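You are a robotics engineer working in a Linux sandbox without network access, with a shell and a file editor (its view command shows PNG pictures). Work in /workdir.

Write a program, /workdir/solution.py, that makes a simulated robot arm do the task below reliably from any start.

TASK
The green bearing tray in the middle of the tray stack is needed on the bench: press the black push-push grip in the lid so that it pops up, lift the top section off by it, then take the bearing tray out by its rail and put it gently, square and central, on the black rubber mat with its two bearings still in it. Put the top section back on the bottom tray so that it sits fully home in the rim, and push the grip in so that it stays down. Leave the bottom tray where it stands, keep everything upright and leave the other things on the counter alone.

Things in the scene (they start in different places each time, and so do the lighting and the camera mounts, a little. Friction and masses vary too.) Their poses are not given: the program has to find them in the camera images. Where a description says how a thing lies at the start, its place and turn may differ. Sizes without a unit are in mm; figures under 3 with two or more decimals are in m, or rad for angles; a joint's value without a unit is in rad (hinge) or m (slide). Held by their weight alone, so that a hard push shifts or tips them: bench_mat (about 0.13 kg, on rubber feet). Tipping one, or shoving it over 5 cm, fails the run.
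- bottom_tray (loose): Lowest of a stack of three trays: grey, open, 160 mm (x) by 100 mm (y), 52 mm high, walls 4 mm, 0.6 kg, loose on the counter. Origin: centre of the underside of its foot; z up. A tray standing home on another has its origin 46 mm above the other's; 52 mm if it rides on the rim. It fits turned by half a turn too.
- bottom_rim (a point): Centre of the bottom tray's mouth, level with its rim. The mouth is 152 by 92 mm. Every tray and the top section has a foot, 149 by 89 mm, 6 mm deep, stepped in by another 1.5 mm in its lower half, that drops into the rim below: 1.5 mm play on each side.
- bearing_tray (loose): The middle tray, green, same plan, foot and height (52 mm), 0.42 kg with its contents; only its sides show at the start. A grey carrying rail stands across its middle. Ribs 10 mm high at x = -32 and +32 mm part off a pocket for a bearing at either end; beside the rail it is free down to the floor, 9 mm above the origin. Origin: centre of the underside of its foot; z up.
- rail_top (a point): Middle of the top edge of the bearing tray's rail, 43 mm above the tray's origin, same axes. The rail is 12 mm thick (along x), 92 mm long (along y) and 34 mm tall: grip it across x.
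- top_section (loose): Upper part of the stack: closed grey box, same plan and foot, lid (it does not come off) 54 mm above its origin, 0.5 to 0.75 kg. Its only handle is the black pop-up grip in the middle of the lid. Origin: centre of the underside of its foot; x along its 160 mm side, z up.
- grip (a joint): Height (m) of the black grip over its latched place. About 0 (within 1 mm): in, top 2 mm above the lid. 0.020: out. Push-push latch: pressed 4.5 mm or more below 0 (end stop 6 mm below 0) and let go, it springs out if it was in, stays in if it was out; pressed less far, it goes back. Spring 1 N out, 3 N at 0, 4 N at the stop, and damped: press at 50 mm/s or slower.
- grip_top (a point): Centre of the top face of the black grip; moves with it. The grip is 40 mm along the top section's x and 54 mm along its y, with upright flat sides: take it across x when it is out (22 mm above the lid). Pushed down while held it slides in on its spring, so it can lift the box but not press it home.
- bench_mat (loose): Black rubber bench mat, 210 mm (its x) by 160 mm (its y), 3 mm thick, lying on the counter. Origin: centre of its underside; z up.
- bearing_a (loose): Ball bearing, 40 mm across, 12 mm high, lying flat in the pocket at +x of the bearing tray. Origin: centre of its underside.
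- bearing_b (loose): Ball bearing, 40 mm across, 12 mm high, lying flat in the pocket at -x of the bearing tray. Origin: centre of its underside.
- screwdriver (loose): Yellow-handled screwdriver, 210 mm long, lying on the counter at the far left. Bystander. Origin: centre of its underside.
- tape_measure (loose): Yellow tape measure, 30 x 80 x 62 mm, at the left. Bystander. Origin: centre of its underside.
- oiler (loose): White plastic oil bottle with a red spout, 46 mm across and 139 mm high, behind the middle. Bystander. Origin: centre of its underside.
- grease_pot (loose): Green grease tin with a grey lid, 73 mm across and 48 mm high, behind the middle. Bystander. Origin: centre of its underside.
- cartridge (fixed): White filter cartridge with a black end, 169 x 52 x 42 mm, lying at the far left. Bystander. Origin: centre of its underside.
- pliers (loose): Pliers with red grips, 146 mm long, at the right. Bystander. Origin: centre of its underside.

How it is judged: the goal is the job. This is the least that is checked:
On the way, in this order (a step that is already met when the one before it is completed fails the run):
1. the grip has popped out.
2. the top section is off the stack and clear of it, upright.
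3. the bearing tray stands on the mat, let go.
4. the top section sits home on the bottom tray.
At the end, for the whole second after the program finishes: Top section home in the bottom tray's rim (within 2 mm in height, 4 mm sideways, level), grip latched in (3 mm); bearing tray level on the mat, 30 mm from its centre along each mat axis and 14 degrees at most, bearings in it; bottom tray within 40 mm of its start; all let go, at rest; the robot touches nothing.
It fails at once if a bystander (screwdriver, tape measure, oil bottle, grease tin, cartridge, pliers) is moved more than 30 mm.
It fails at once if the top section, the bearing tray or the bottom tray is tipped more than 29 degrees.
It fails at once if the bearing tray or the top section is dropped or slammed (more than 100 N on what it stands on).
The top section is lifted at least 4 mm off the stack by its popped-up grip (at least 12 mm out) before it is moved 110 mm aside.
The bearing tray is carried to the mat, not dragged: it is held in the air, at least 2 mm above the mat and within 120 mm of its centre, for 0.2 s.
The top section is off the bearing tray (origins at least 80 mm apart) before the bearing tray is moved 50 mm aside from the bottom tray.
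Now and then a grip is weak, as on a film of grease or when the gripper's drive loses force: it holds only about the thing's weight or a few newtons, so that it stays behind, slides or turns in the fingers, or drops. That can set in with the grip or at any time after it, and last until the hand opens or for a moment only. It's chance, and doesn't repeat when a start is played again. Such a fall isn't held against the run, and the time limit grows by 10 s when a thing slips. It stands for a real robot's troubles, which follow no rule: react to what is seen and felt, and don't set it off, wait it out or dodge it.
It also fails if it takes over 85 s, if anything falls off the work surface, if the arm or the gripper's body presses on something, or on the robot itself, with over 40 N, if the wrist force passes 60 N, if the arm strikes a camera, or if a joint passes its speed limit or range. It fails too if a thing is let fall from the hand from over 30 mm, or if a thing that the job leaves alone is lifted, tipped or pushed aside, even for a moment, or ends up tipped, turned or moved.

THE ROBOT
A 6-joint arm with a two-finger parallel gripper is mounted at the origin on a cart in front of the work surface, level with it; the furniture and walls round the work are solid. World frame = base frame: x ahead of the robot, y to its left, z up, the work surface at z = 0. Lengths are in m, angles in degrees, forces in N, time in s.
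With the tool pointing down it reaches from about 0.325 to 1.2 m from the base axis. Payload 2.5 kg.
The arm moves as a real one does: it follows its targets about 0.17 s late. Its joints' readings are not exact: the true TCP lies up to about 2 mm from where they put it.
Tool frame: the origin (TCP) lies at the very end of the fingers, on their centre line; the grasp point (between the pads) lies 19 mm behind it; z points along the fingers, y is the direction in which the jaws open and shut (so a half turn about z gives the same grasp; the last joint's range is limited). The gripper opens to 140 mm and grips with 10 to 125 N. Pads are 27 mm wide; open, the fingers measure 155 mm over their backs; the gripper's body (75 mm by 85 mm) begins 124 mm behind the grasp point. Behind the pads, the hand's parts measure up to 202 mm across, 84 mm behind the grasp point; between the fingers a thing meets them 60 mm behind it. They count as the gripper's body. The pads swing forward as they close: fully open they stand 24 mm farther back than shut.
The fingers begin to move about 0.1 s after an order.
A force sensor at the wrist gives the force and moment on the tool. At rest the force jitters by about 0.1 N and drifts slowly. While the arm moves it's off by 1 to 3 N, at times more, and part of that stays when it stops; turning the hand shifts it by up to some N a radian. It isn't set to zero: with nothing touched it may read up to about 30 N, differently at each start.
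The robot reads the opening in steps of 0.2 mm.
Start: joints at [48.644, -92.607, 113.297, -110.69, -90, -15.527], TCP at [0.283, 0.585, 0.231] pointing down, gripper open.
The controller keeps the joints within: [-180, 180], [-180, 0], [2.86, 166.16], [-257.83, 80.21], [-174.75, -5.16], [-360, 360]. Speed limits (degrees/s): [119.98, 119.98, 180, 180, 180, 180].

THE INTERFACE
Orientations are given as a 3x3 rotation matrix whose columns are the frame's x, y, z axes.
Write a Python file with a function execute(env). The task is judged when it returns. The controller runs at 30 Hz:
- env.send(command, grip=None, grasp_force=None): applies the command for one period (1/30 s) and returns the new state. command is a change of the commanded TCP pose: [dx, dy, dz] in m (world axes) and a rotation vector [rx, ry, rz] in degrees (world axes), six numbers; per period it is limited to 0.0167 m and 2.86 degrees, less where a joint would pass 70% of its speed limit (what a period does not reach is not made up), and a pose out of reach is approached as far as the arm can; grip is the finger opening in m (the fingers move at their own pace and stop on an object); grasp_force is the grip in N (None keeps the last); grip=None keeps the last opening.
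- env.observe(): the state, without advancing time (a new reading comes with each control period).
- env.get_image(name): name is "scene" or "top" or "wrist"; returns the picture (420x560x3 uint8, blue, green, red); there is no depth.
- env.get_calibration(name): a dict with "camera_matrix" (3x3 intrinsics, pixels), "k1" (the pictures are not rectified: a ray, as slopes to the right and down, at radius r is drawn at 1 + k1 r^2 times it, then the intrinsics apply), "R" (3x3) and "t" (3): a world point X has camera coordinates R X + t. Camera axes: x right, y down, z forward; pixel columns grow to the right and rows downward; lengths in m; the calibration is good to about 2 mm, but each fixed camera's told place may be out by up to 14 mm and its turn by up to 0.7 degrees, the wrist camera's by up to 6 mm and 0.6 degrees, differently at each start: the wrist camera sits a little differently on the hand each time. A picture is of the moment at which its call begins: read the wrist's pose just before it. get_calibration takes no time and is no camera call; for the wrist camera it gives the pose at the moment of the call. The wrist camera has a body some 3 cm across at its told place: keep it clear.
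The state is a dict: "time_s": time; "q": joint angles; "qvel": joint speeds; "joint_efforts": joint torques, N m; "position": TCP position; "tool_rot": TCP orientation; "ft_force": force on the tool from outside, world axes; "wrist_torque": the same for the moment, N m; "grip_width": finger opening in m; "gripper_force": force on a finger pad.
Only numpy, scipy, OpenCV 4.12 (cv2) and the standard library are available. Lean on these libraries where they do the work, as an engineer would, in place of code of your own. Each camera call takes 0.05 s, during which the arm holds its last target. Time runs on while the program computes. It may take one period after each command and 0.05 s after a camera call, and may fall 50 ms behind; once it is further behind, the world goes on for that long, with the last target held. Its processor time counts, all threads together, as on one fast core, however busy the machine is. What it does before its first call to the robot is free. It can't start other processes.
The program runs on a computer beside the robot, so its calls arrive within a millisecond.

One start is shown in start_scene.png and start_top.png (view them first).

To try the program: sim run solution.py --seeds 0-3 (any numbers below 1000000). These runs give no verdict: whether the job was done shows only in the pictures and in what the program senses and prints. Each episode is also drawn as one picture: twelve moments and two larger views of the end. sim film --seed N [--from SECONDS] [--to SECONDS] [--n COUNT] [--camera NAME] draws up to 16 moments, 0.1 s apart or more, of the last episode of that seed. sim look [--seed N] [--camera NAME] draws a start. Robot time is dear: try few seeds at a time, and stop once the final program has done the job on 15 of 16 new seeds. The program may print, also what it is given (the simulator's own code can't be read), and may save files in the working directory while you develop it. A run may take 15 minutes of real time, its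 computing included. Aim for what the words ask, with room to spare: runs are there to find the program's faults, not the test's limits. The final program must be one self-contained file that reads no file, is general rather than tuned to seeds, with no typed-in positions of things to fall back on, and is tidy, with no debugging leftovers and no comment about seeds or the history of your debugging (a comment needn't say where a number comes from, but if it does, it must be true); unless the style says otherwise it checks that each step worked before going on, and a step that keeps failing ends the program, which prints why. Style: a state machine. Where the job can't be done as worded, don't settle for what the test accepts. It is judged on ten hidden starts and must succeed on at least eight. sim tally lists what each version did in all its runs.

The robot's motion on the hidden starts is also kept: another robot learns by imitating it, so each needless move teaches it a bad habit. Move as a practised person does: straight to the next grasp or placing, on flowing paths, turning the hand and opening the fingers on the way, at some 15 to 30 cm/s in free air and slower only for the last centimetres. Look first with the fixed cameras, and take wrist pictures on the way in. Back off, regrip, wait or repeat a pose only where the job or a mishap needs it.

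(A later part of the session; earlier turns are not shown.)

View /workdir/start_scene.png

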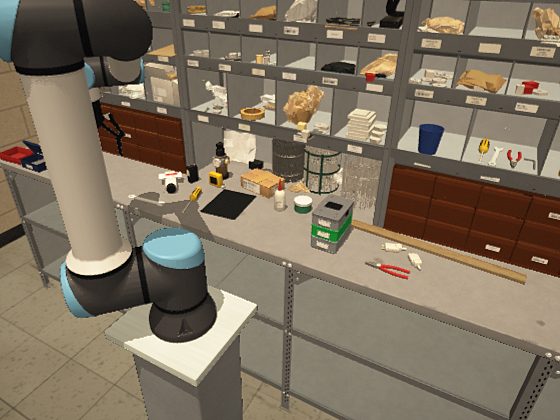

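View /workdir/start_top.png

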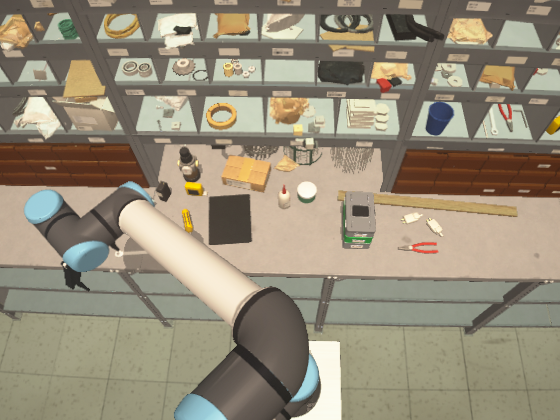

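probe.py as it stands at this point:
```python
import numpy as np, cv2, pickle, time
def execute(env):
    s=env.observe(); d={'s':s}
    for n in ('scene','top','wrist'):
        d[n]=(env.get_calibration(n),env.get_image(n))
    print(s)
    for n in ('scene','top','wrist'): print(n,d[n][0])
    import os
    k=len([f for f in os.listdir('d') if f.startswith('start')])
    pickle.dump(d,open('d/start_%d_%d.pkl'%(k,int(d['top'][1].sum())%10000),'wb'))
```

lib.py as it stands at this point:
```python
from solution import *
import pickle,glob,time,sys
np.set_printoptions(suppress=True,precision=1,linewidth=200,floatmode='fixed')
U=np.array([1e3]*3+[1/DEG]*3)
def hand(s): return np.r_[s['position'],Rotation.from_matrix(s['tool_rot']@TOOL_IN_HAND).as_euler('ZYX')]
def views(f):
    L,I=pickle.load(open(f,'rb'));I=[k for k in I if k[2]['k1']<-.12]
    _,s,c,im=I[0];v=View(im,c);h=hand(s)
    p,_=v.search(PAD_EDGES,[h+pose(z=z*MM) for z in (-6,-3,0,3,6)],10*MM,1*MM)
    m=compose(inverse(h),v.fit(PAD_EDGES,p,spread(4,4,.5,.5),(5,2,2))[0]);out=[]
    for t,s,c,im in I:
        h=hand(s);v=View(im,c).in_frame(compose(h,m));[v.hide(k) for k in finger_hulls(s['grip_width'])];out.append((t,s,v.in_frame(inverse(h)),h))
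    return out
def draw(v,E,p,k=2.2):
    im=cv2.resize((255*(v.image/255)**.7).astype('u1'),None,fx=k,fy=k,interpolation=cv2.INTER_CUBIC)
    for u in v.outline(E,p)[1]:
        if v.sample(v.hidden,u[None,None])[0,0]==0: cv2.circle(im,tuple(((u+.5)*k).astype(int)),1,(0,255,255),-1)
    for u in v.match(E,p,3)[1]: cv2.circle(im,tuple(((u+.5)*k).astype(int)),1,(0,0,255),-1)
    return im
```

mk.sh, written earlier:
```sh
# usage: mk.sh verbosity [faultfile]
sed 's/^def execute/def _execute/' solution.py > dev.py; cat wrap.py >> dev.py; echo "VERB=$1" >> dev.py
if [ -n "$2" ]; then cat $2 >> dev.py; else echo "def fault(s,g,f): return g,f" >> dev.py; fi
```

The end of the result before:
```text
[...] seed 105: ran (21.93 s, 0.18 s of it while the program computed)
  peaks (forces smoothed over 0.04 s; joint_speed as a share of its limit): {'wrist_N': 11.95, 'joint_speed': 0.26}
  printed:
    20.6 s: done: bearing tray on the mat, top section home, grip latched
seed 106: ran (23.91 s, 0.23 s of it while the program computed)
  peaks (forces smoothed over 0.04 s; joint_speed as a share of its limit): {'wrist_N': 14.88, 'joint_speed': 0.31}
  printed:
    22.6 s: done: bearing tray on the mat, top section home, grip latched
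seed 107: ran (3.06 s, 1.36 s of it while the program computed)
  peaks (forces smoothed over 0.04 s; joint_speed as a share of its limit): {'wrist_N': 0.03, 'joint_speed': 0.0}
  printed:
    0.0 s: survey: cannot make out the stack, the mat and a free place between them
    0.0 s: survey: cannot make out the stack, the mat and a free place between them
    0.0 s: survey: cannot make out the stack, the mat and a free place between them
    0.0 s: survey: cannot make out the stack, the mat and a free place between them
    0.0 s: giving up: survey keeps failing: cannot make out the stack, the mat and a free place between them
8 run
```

```bash
cd /workdir; sim run probe.py --seeds 107 | grep -c seed; sh mk.sh 2; sim run dev.py --seeds 100 | tr -s ' ' | head -70; ls d/start_8*; python3 - <<'E'
from lib import *
import os
d=pickle.load(open(glob.glob('d/start_8*')[0],'rb'))
for n in('top','scene'):
    v=View(d[n][1],d[n][0]);r=find_stack_and_mat(v);print(r and [k*U for k in r])
f=max(glob.glob('d/run*'),key=os.path.getmtime);print(f);V=views(f)
t=pickle.load(open(f,'rb'))[1][0][3]
R=[cv2.resize(k[120:330,150:430],None,fx=2,fy=2) for k in(d['top'][1],t)]+[v[2].image for v in V[:10]]
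cv2.imwrite('W.png',np.vstack([np.hstack(R[i:i+3]) for i in range(0,12,3)]))
E
```

View /workdir/W.png

```text
1
seed 100: ran (28.07 s, 0.69 s of it while the program computed)
 peaks (forces smoothed over 0.04 s; joint_speed as a share of its limit): {'wrist_N': 12.41, 'joint_speed': 0.25}
 printed:
 fit ['STACK_EDGES'] [550.0 214.2 92.0 -10.6 0.0 0.0] 0.96
 fit ['MAT_EDGES'] [ 512.5 -208.4 0.0 7.2 0.0 0.0] 1.00
 fit ['PAD_EDGES'] [ 0.1 -4.0 -1.1 -0.3 -0.2 0.3] 0.98
 0.3 survey F0 [550.0 214.2 92.0 -10.6 0.0 0.0] 
 fit ['TOP_IN_EDGES'] [561.0 232.8 91.0 -9.9 0.0 0.0] 0.41
 fit ['TOP_IN_EDGES'] [555.9 213.4 91.7 -8.2 0.0 0.0] 0.28
 2.2 s: reach_stack: the wrist camera does not find the grip
 2.3 reach_stack F4 [550.0 214.2 92.0 -10.6 0.0 0.0] 
 fit ['TOP_IN_EDGES'] [558.7 235.8 92.2 -10.7 0.0 0.0] 0.64
 fit ['TOP_IN_EDGES'] [558.9 236.1 92.4 -10.7 0.0 0.0] 0.74
 2.4 reach_stack F0 [558.9 236.1 92.4 -10.7 0.0 0.0] 
 grip in/out ['0.56', '1.97']
 fit ['TOP_OUT_EDGES'] [558.3 235.5 90.7 -10.6 0.0 0.0] 0.93
 5.7 pop_grip F11 [558.6 235.8 91.1 -10.6 0.0 0.0] 
 6.0 grasp_top F0 [558.6 235.8 91.1 -10.6 0.0 0.0] 
 fit ['TOP_HELD_EDGES'] [ -0.1 -0.6 -59.1 0.4 0.0 0.3] 0.89
 fit ['TOP_HELD_EDGES'] [ -0.1 -0.7 -59.0 0.4 0.0 0.0] 0.89
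 fit ['TOP_HELD_EDGES'] [ -0.0 -0.7 -59.1 0.5 0.0 0.0] 0.88
 fit ['TOP_HELD_EDGES'] [ -0.2 -0.4 -59.1 -0.2 0.0 0.6] 0.91
 fit ['TOP_HELD_EDGES'] [ -0.1 -0.6 -58.8 -0.1 0.0 0.0] 0.92
 fit ['TOP_HELD_EDGES'] [ -0.2 -0.6 -58.8 -0.2 0.0 0.0] 0.92
 8.3 park_top F8 [528.7 91.9 -0.9 -10.7 0.0 0.0] 
 fit ['TRAY_EDGES'] [559.0 237.9 45.2 -10.8 -0.7 -0.1] 0.93
 fit ['TRAY_EDGES'] [558.6 238.0 45.3 -10.8 0.0 0.0] 0.94
 fit ['TRAY_EDGES'] [558.6 238.0 45.3 -10.8 0.0 0.0] 0.94
 10.4 grasp_tray F6 [558.6 238.0 45.1 -10.8 0.0 0.0] [ 521.3 -186.5 7.2]
 fit ['TRAY_EDGES'] [ -0.0 -2.5 -16.9 0.0 0.0 -0.1] 1.00
 fit ['TRAY_EDGES'] [ -0.0 -2.4 -16.9 0.0 0.0 0.0] 1.00
 fit ['TRAY_EDGES'] [ -0.0 -2.4 -16.9 0.0 0.0 0.0] 1.00
 fit ['TRAY_EDGES'] [ -0.0 -2.4 -16.9 -0.0 0.0 -0.1] 1.00
 fit ['TRAY_EDGES'] [ -0.0 -2.4 -16.9 -0.0 0.0 0.0] 1.00
 fit ['TRAY_EDGES'] [ -0.0 -2.4 -16.9 0.0 0.0 0.0] 1.00
 10.8 s: the bearing tray has moved 2 mm in the fingers
 fit ['TRAY_EDGES'] [ -0.2 -2.1 -16.9 -0.0 0.0 0.0] 1.00
 fit ['TRAY_EDGES'] [ -0.2 -2.1 -16.9 -0.0 0.0 0.0] 1.00
 fit ['TRAY_EDGES'] [ -0.2 -2.1 -16.9 -0.0 0.0 0.0] 1.00
 fit ['MAT_EDGES'] [ 521.0 -189.0 -1.1 7.3 0.0 0.0] 0.97
 fit ['TRAY_EDGES'] [ 521.7 -188.4 6.5 7.3 -0.9 -0.0] 0.92
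 fit ['TRAY_EDGES'] [ 521.1 -188.5 6.1 7.2 0.0 0.0] 0.96
 fit ['TRAY_EDGES'] [ 521.1 -188.5 6.3 7.2 0.0 0.0] 0.95
 14.3 s: place_tray: the bearing tray is not seen square on the mat
 14.3 place_tray F7 [ 521.1 -188.5 6.1 7.2 0.0 0.0] [ 521.0 -189.0 7.3]
 fit ['TRAY_EDGES'] [ 522.3 -188.8 5.3 7.3 -0.8 0.3] 1.00
 fit ['TRAY_EDGES'] [ 522.3 -188.8 5.3 7.3 -0.7 0.3] 1.00
 fit ['TRAY_EDGES'] [ 522.3 -188.8 5.4 7.3 -0.8 0.3] 1.00
 fit ['TRAY_EDGES'] [ 522.3 -188.8 5.4 7.3 -0.8 0.3] 1.00
 fit ['TRAY_EDGES'] [ 517.4 -172.1 53.2 7.0 0.5 -0.6] 0.42
 fit ['TRAY_EDGES'] [ 517.1 -173.0 53.1 6.8 1.1 -2.1] 0.48
 fit ['TRAY_EDGES'] [ 518.7 -173.0 53.0 7.5 -1.4 -2.3] 0.57
 fit ['TRAY_EDGES'] [ 521.5 -183.3 9.9 7.4 -0.8 8.0] 0.72
 fit ['TRAY_EDGES'] [ 517.0 -168.3 54.5 6.5 1.6 5.5] 0.37
 fit ['TRAY_EDGES'] [ 522.3 -188.8 5.3 7.3 -0.8 0.3] 1.00
 fit ['TRAY_EDGES'] [ 521.8 -188.9 5.5 7.2 0.0 0.0] 1.00
 fit ['TRAY_EDGES'] [ 521.8 -188.9 5.5 7.2 0.0 0.0] 1.00
 fit ['MAT_EDGES'] [ 521.8 -187.5 0.4 7.2 0.0 0.0] 1.00
 16.2 find_tray F2 [ 521.8 -188.9 5.5 7.2 0.0 0.0] [ 521.8 -187.5 7.2]
 fit ['TOP_OUT_EDGES'] [529.4 95.3 -1.7 -10.9 -0.2 -0.1] 0.81
 fit ['TOP_OUT_EDGES'] [529.3 95.4 -1.7 -10.9 0.0 0.0] 0.81
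 fit ['TOP_OUT_EDGES'] [529.3 95.4 -1.7 -10.9 0.0 0.0] 0.81
 18.4 grasp_top F2 [529.3 95.4 -0.9 -10.9 0.0 0.0] 
 fit ['TOP_HELD_EDGES'] [ -0.1 -3.5 -59.0 0.0 0.0 0.5] 0.98
 fit ['TOP_HELD_EDGES'] [ -0.1 -3.7 -58.8 0.0 0.0 0.0] 0.99
 fit ['TOP_HELD_EDGES'] [ -0.1 -3.7 -58.8 0.1 0.0 0.0] 0.99
 fit ['TOP_HELD_EDGES'] [ -0.1 -3.5 -59.0 0.0 0.0 0.5] 0.98
 fit ['TOP_HELD_EDGES'] [ -0.1 -3.7 -58.8 0.1 0.0 0.0] 0.99
 fit ['TOP_HELD_EDGES'] [ -0.1 -3.7 -58.8 0.1 0.0 0.0] 0.99
 18.8 s: the top section has moved 4 mm in the fingers
d/start_8_4717.pkl
[array([521.5, 171.3,  92.0,  14.2,   0.0,   0.0]), array([ 532.4, -211.0,    0.0,    8.4,    0.0,    0.0])]
[array([517.5, 173.8,  92.0,  13.8,   0.0,   0.0]), array([653.9, 453.8,   0.0,   8.1,   0.0,   0.0])]
d/run_3445.pkl
```

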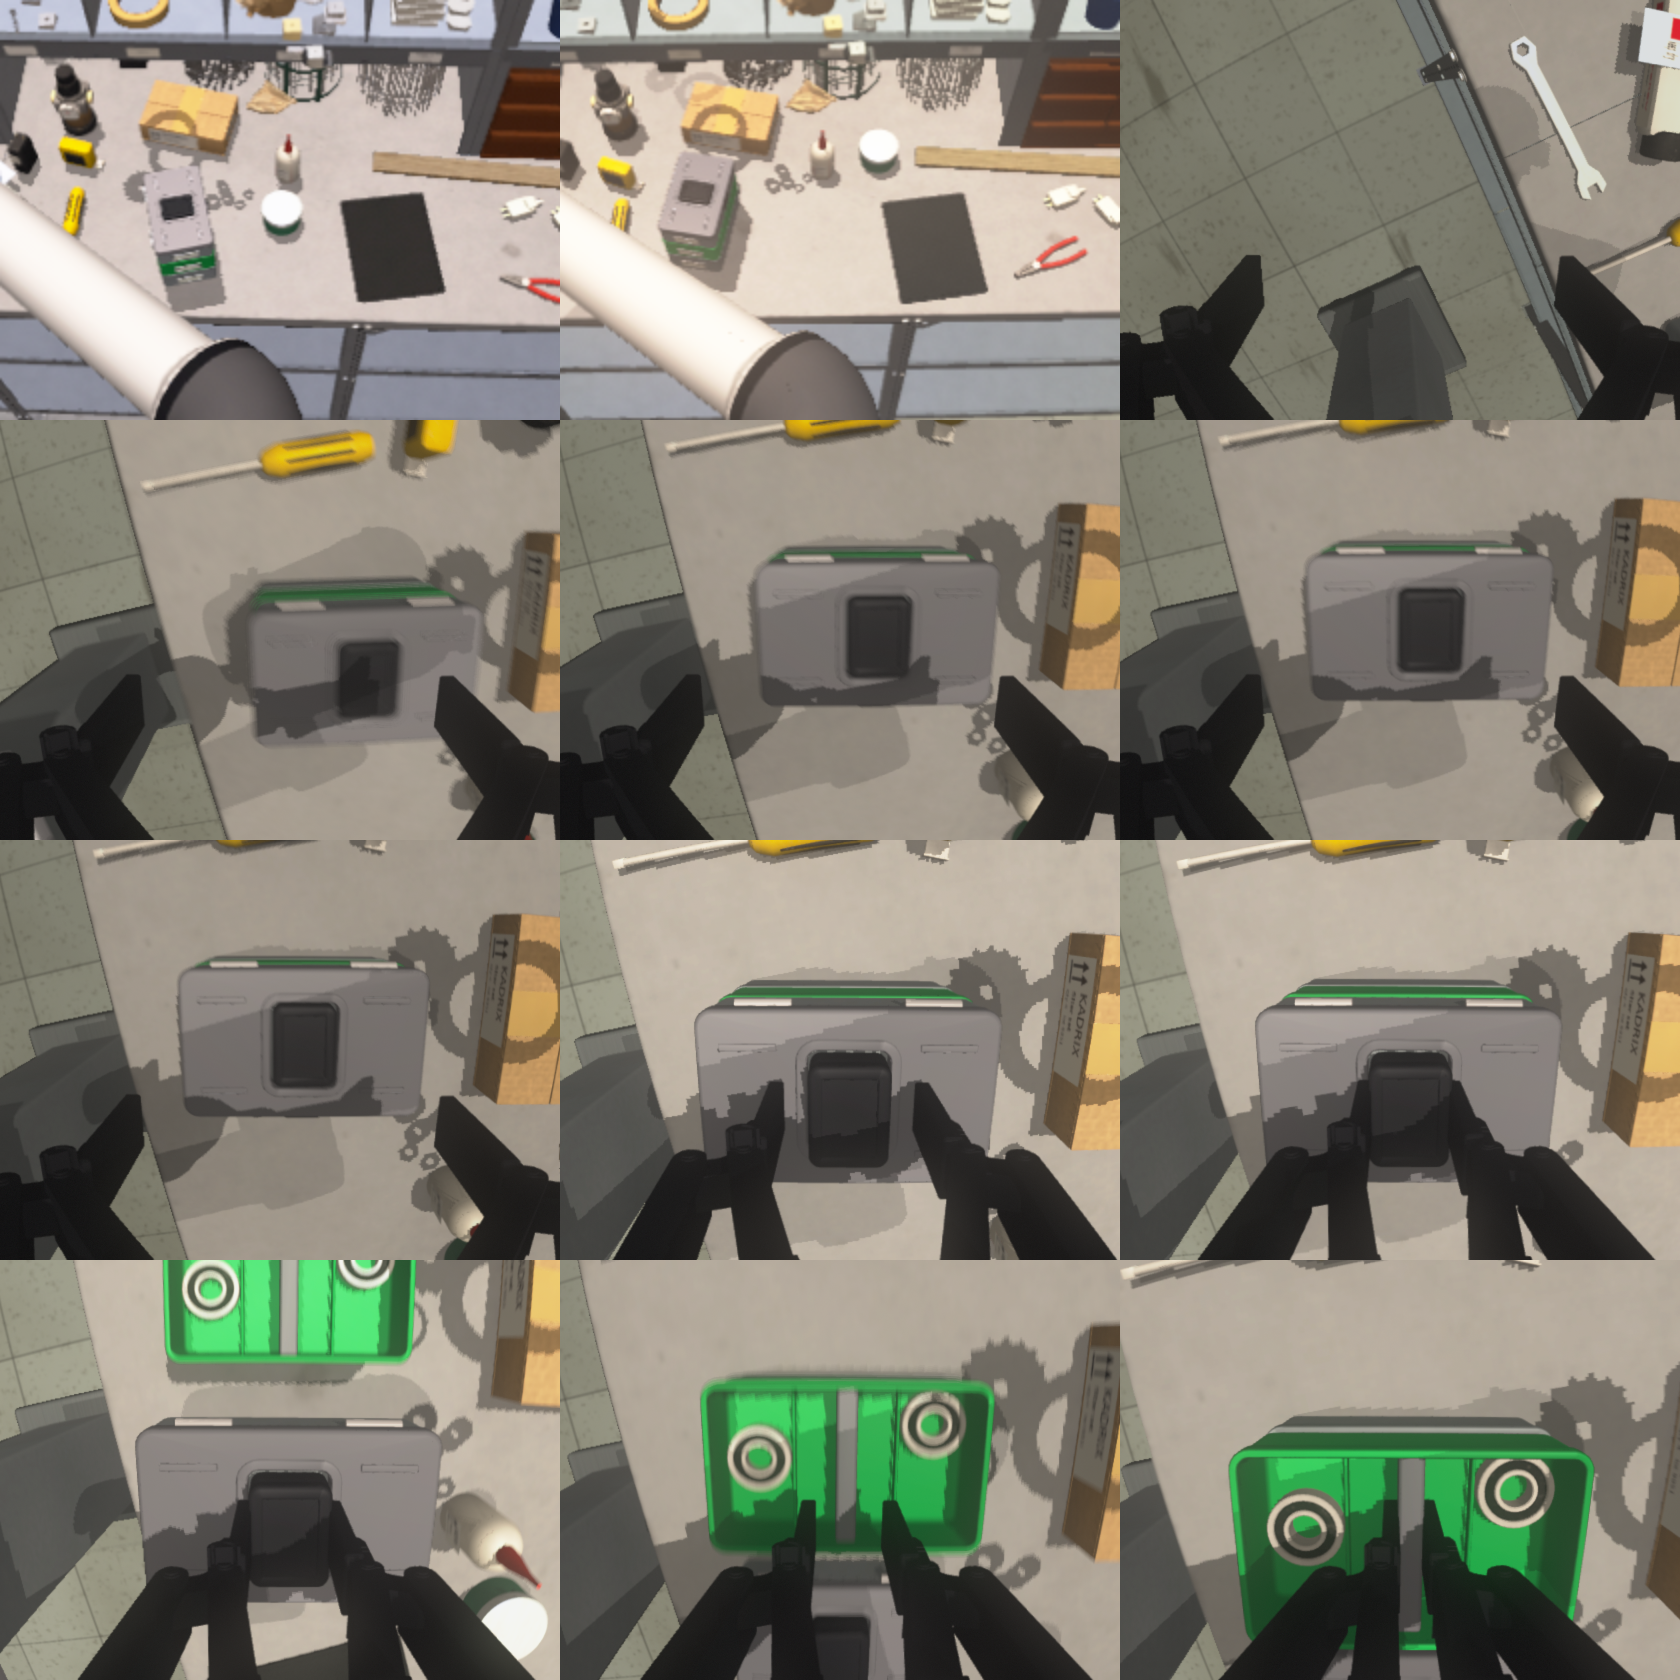

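```bash
cd /workdir; time (for s in $(seq 200 247); do sim look --seed $s --camera top >/dev/null; done); python3 - <<'E'
import cv2,numpy as np
R=[]
for s in range(200,248):
    im=cv2.imread('pics/look_%d.png'%s); 
    if s==200: print(im.shape)
    im=cv2.resize(im,(560,420))[150:295,140:460].copy();R.append(cv2.putText(im,str(s),(3,140),0,.6,(0,0,255),2))
cv2.imwrite('T.png',np.vstack([np.hstack(R[i:i+6]) for i in range(0,48,6)]))
E
```

View /workdir/T.png

```text

real	2m37.066s
user	0m1.315s
sys	0m0.332s
[ WARN:0@0.007] global loadsave.cpp:275 findDecoder imread_('pics/look_200.png'): can't open/read file: check file path/integrity
Traceback (most recent call last):
  File "<stdin>", line 5, in <module>
AttributeError: 'NoneType' object has no attribute 'shape'
```

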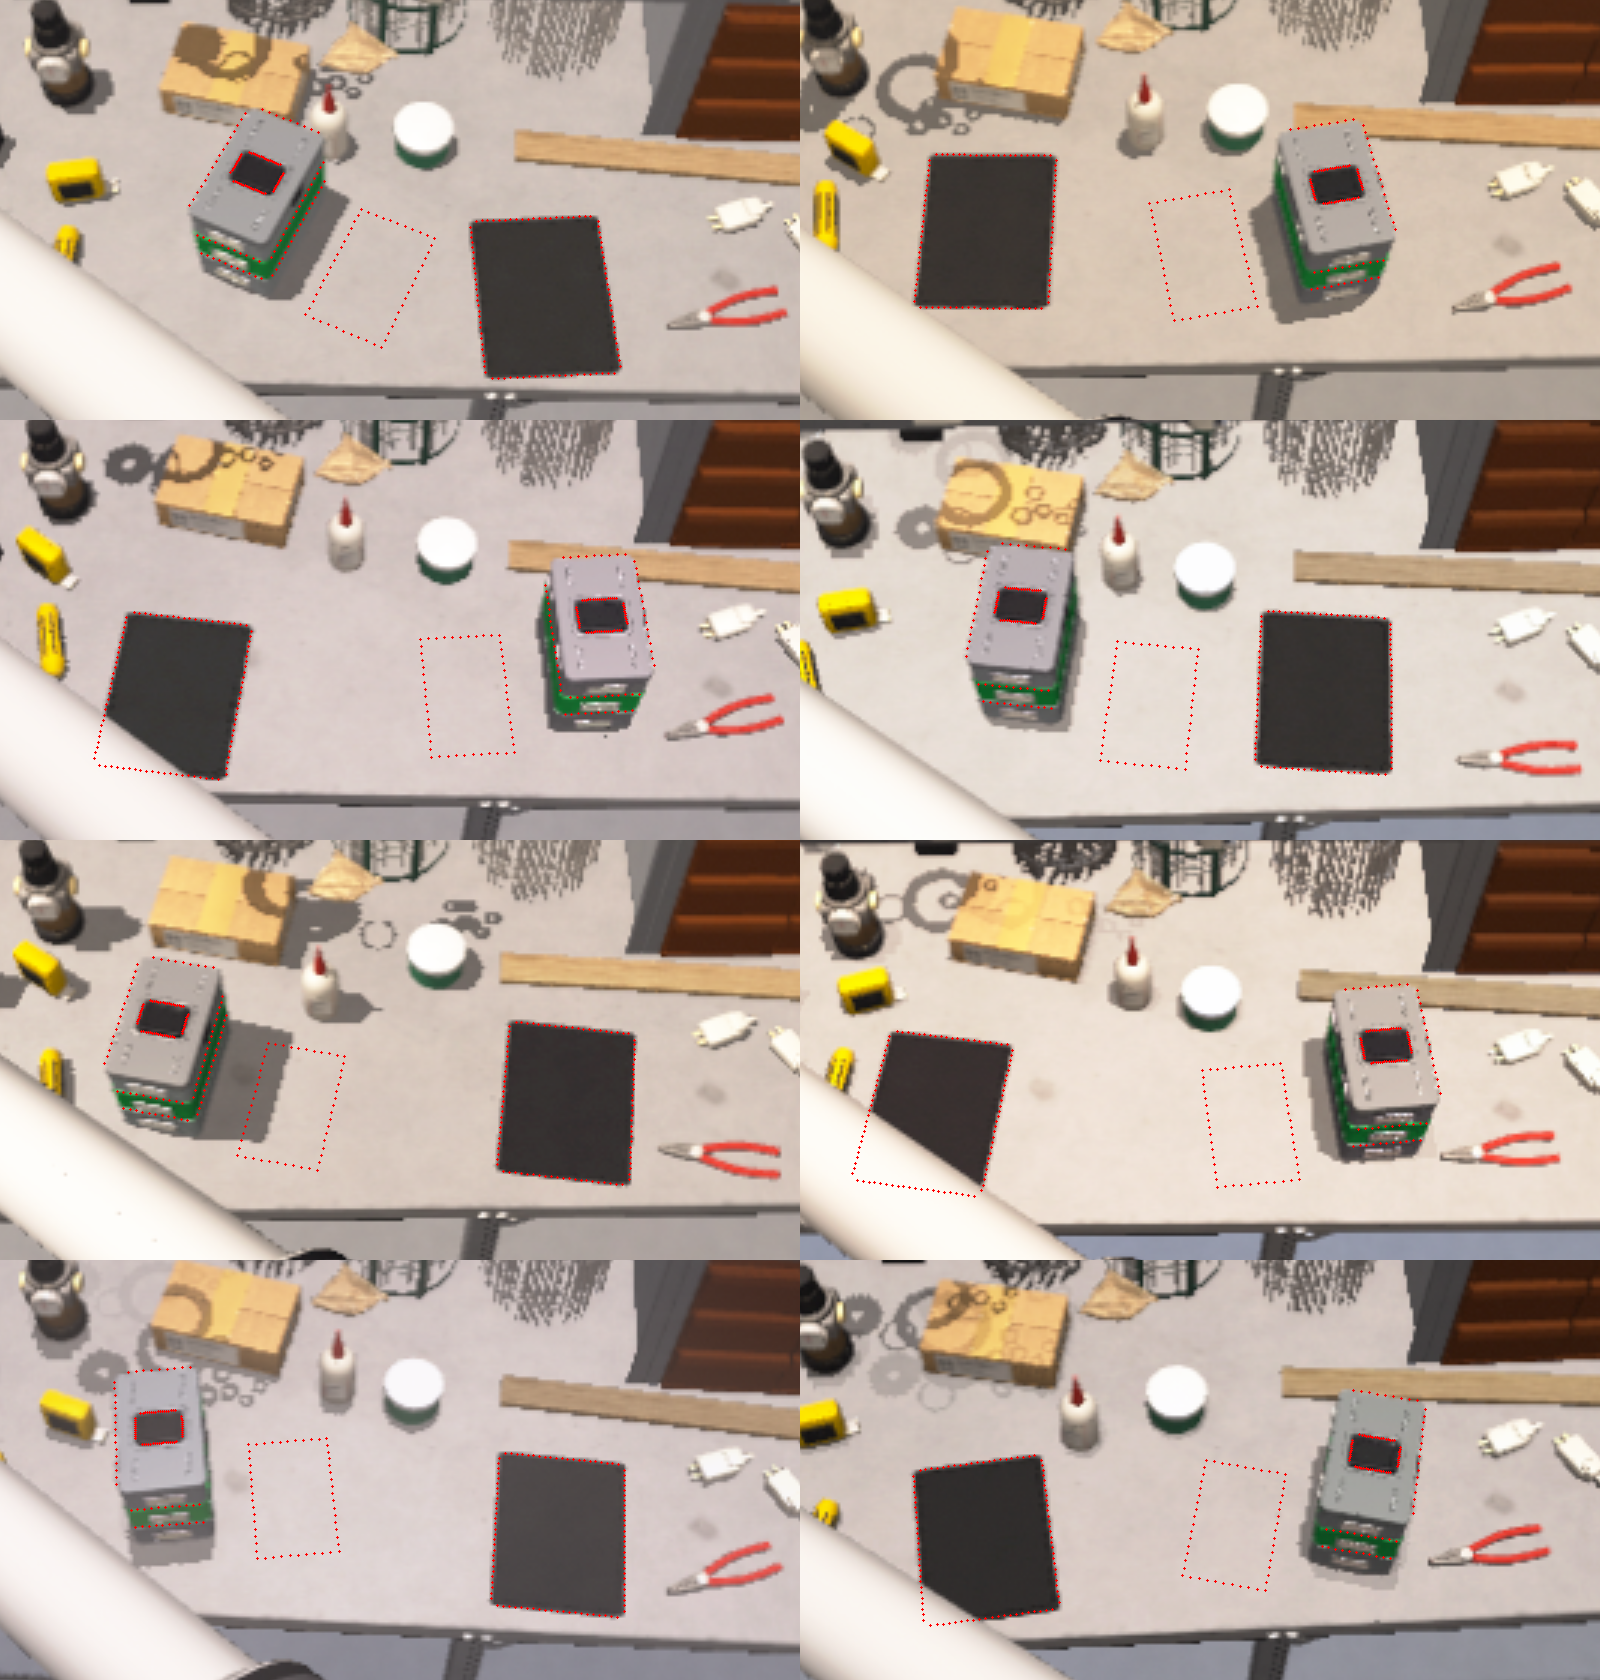

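```bash
cd /workdir; python3 - <<'E'
import cv2,numpy as np,glob,os
R=[];F=sorted(glob.glob('pics/look_*'),key=os.path.getmtime)[-48:];print(len(F),F[0])
for s,f in zip(range(200,248),F):
    im=cv2.imread(f)
    if s==200: print(im.shape)
    im=cv2.resize(im,(560,420),interpolation=cv2.INTER_AREA)[150:295,140:460].copy();R.append(cv2.putText(im,str(s),(3,140),0,.6,(0,0,255),2))
cv2.imwrite('T.png',np.vstack([np.hstack(R[i:i+6]) for i in range(0,48,6)]))
E
```

View /workdir/T.png

```text
48 pics/look_2.png
(420, 560, 3)
```

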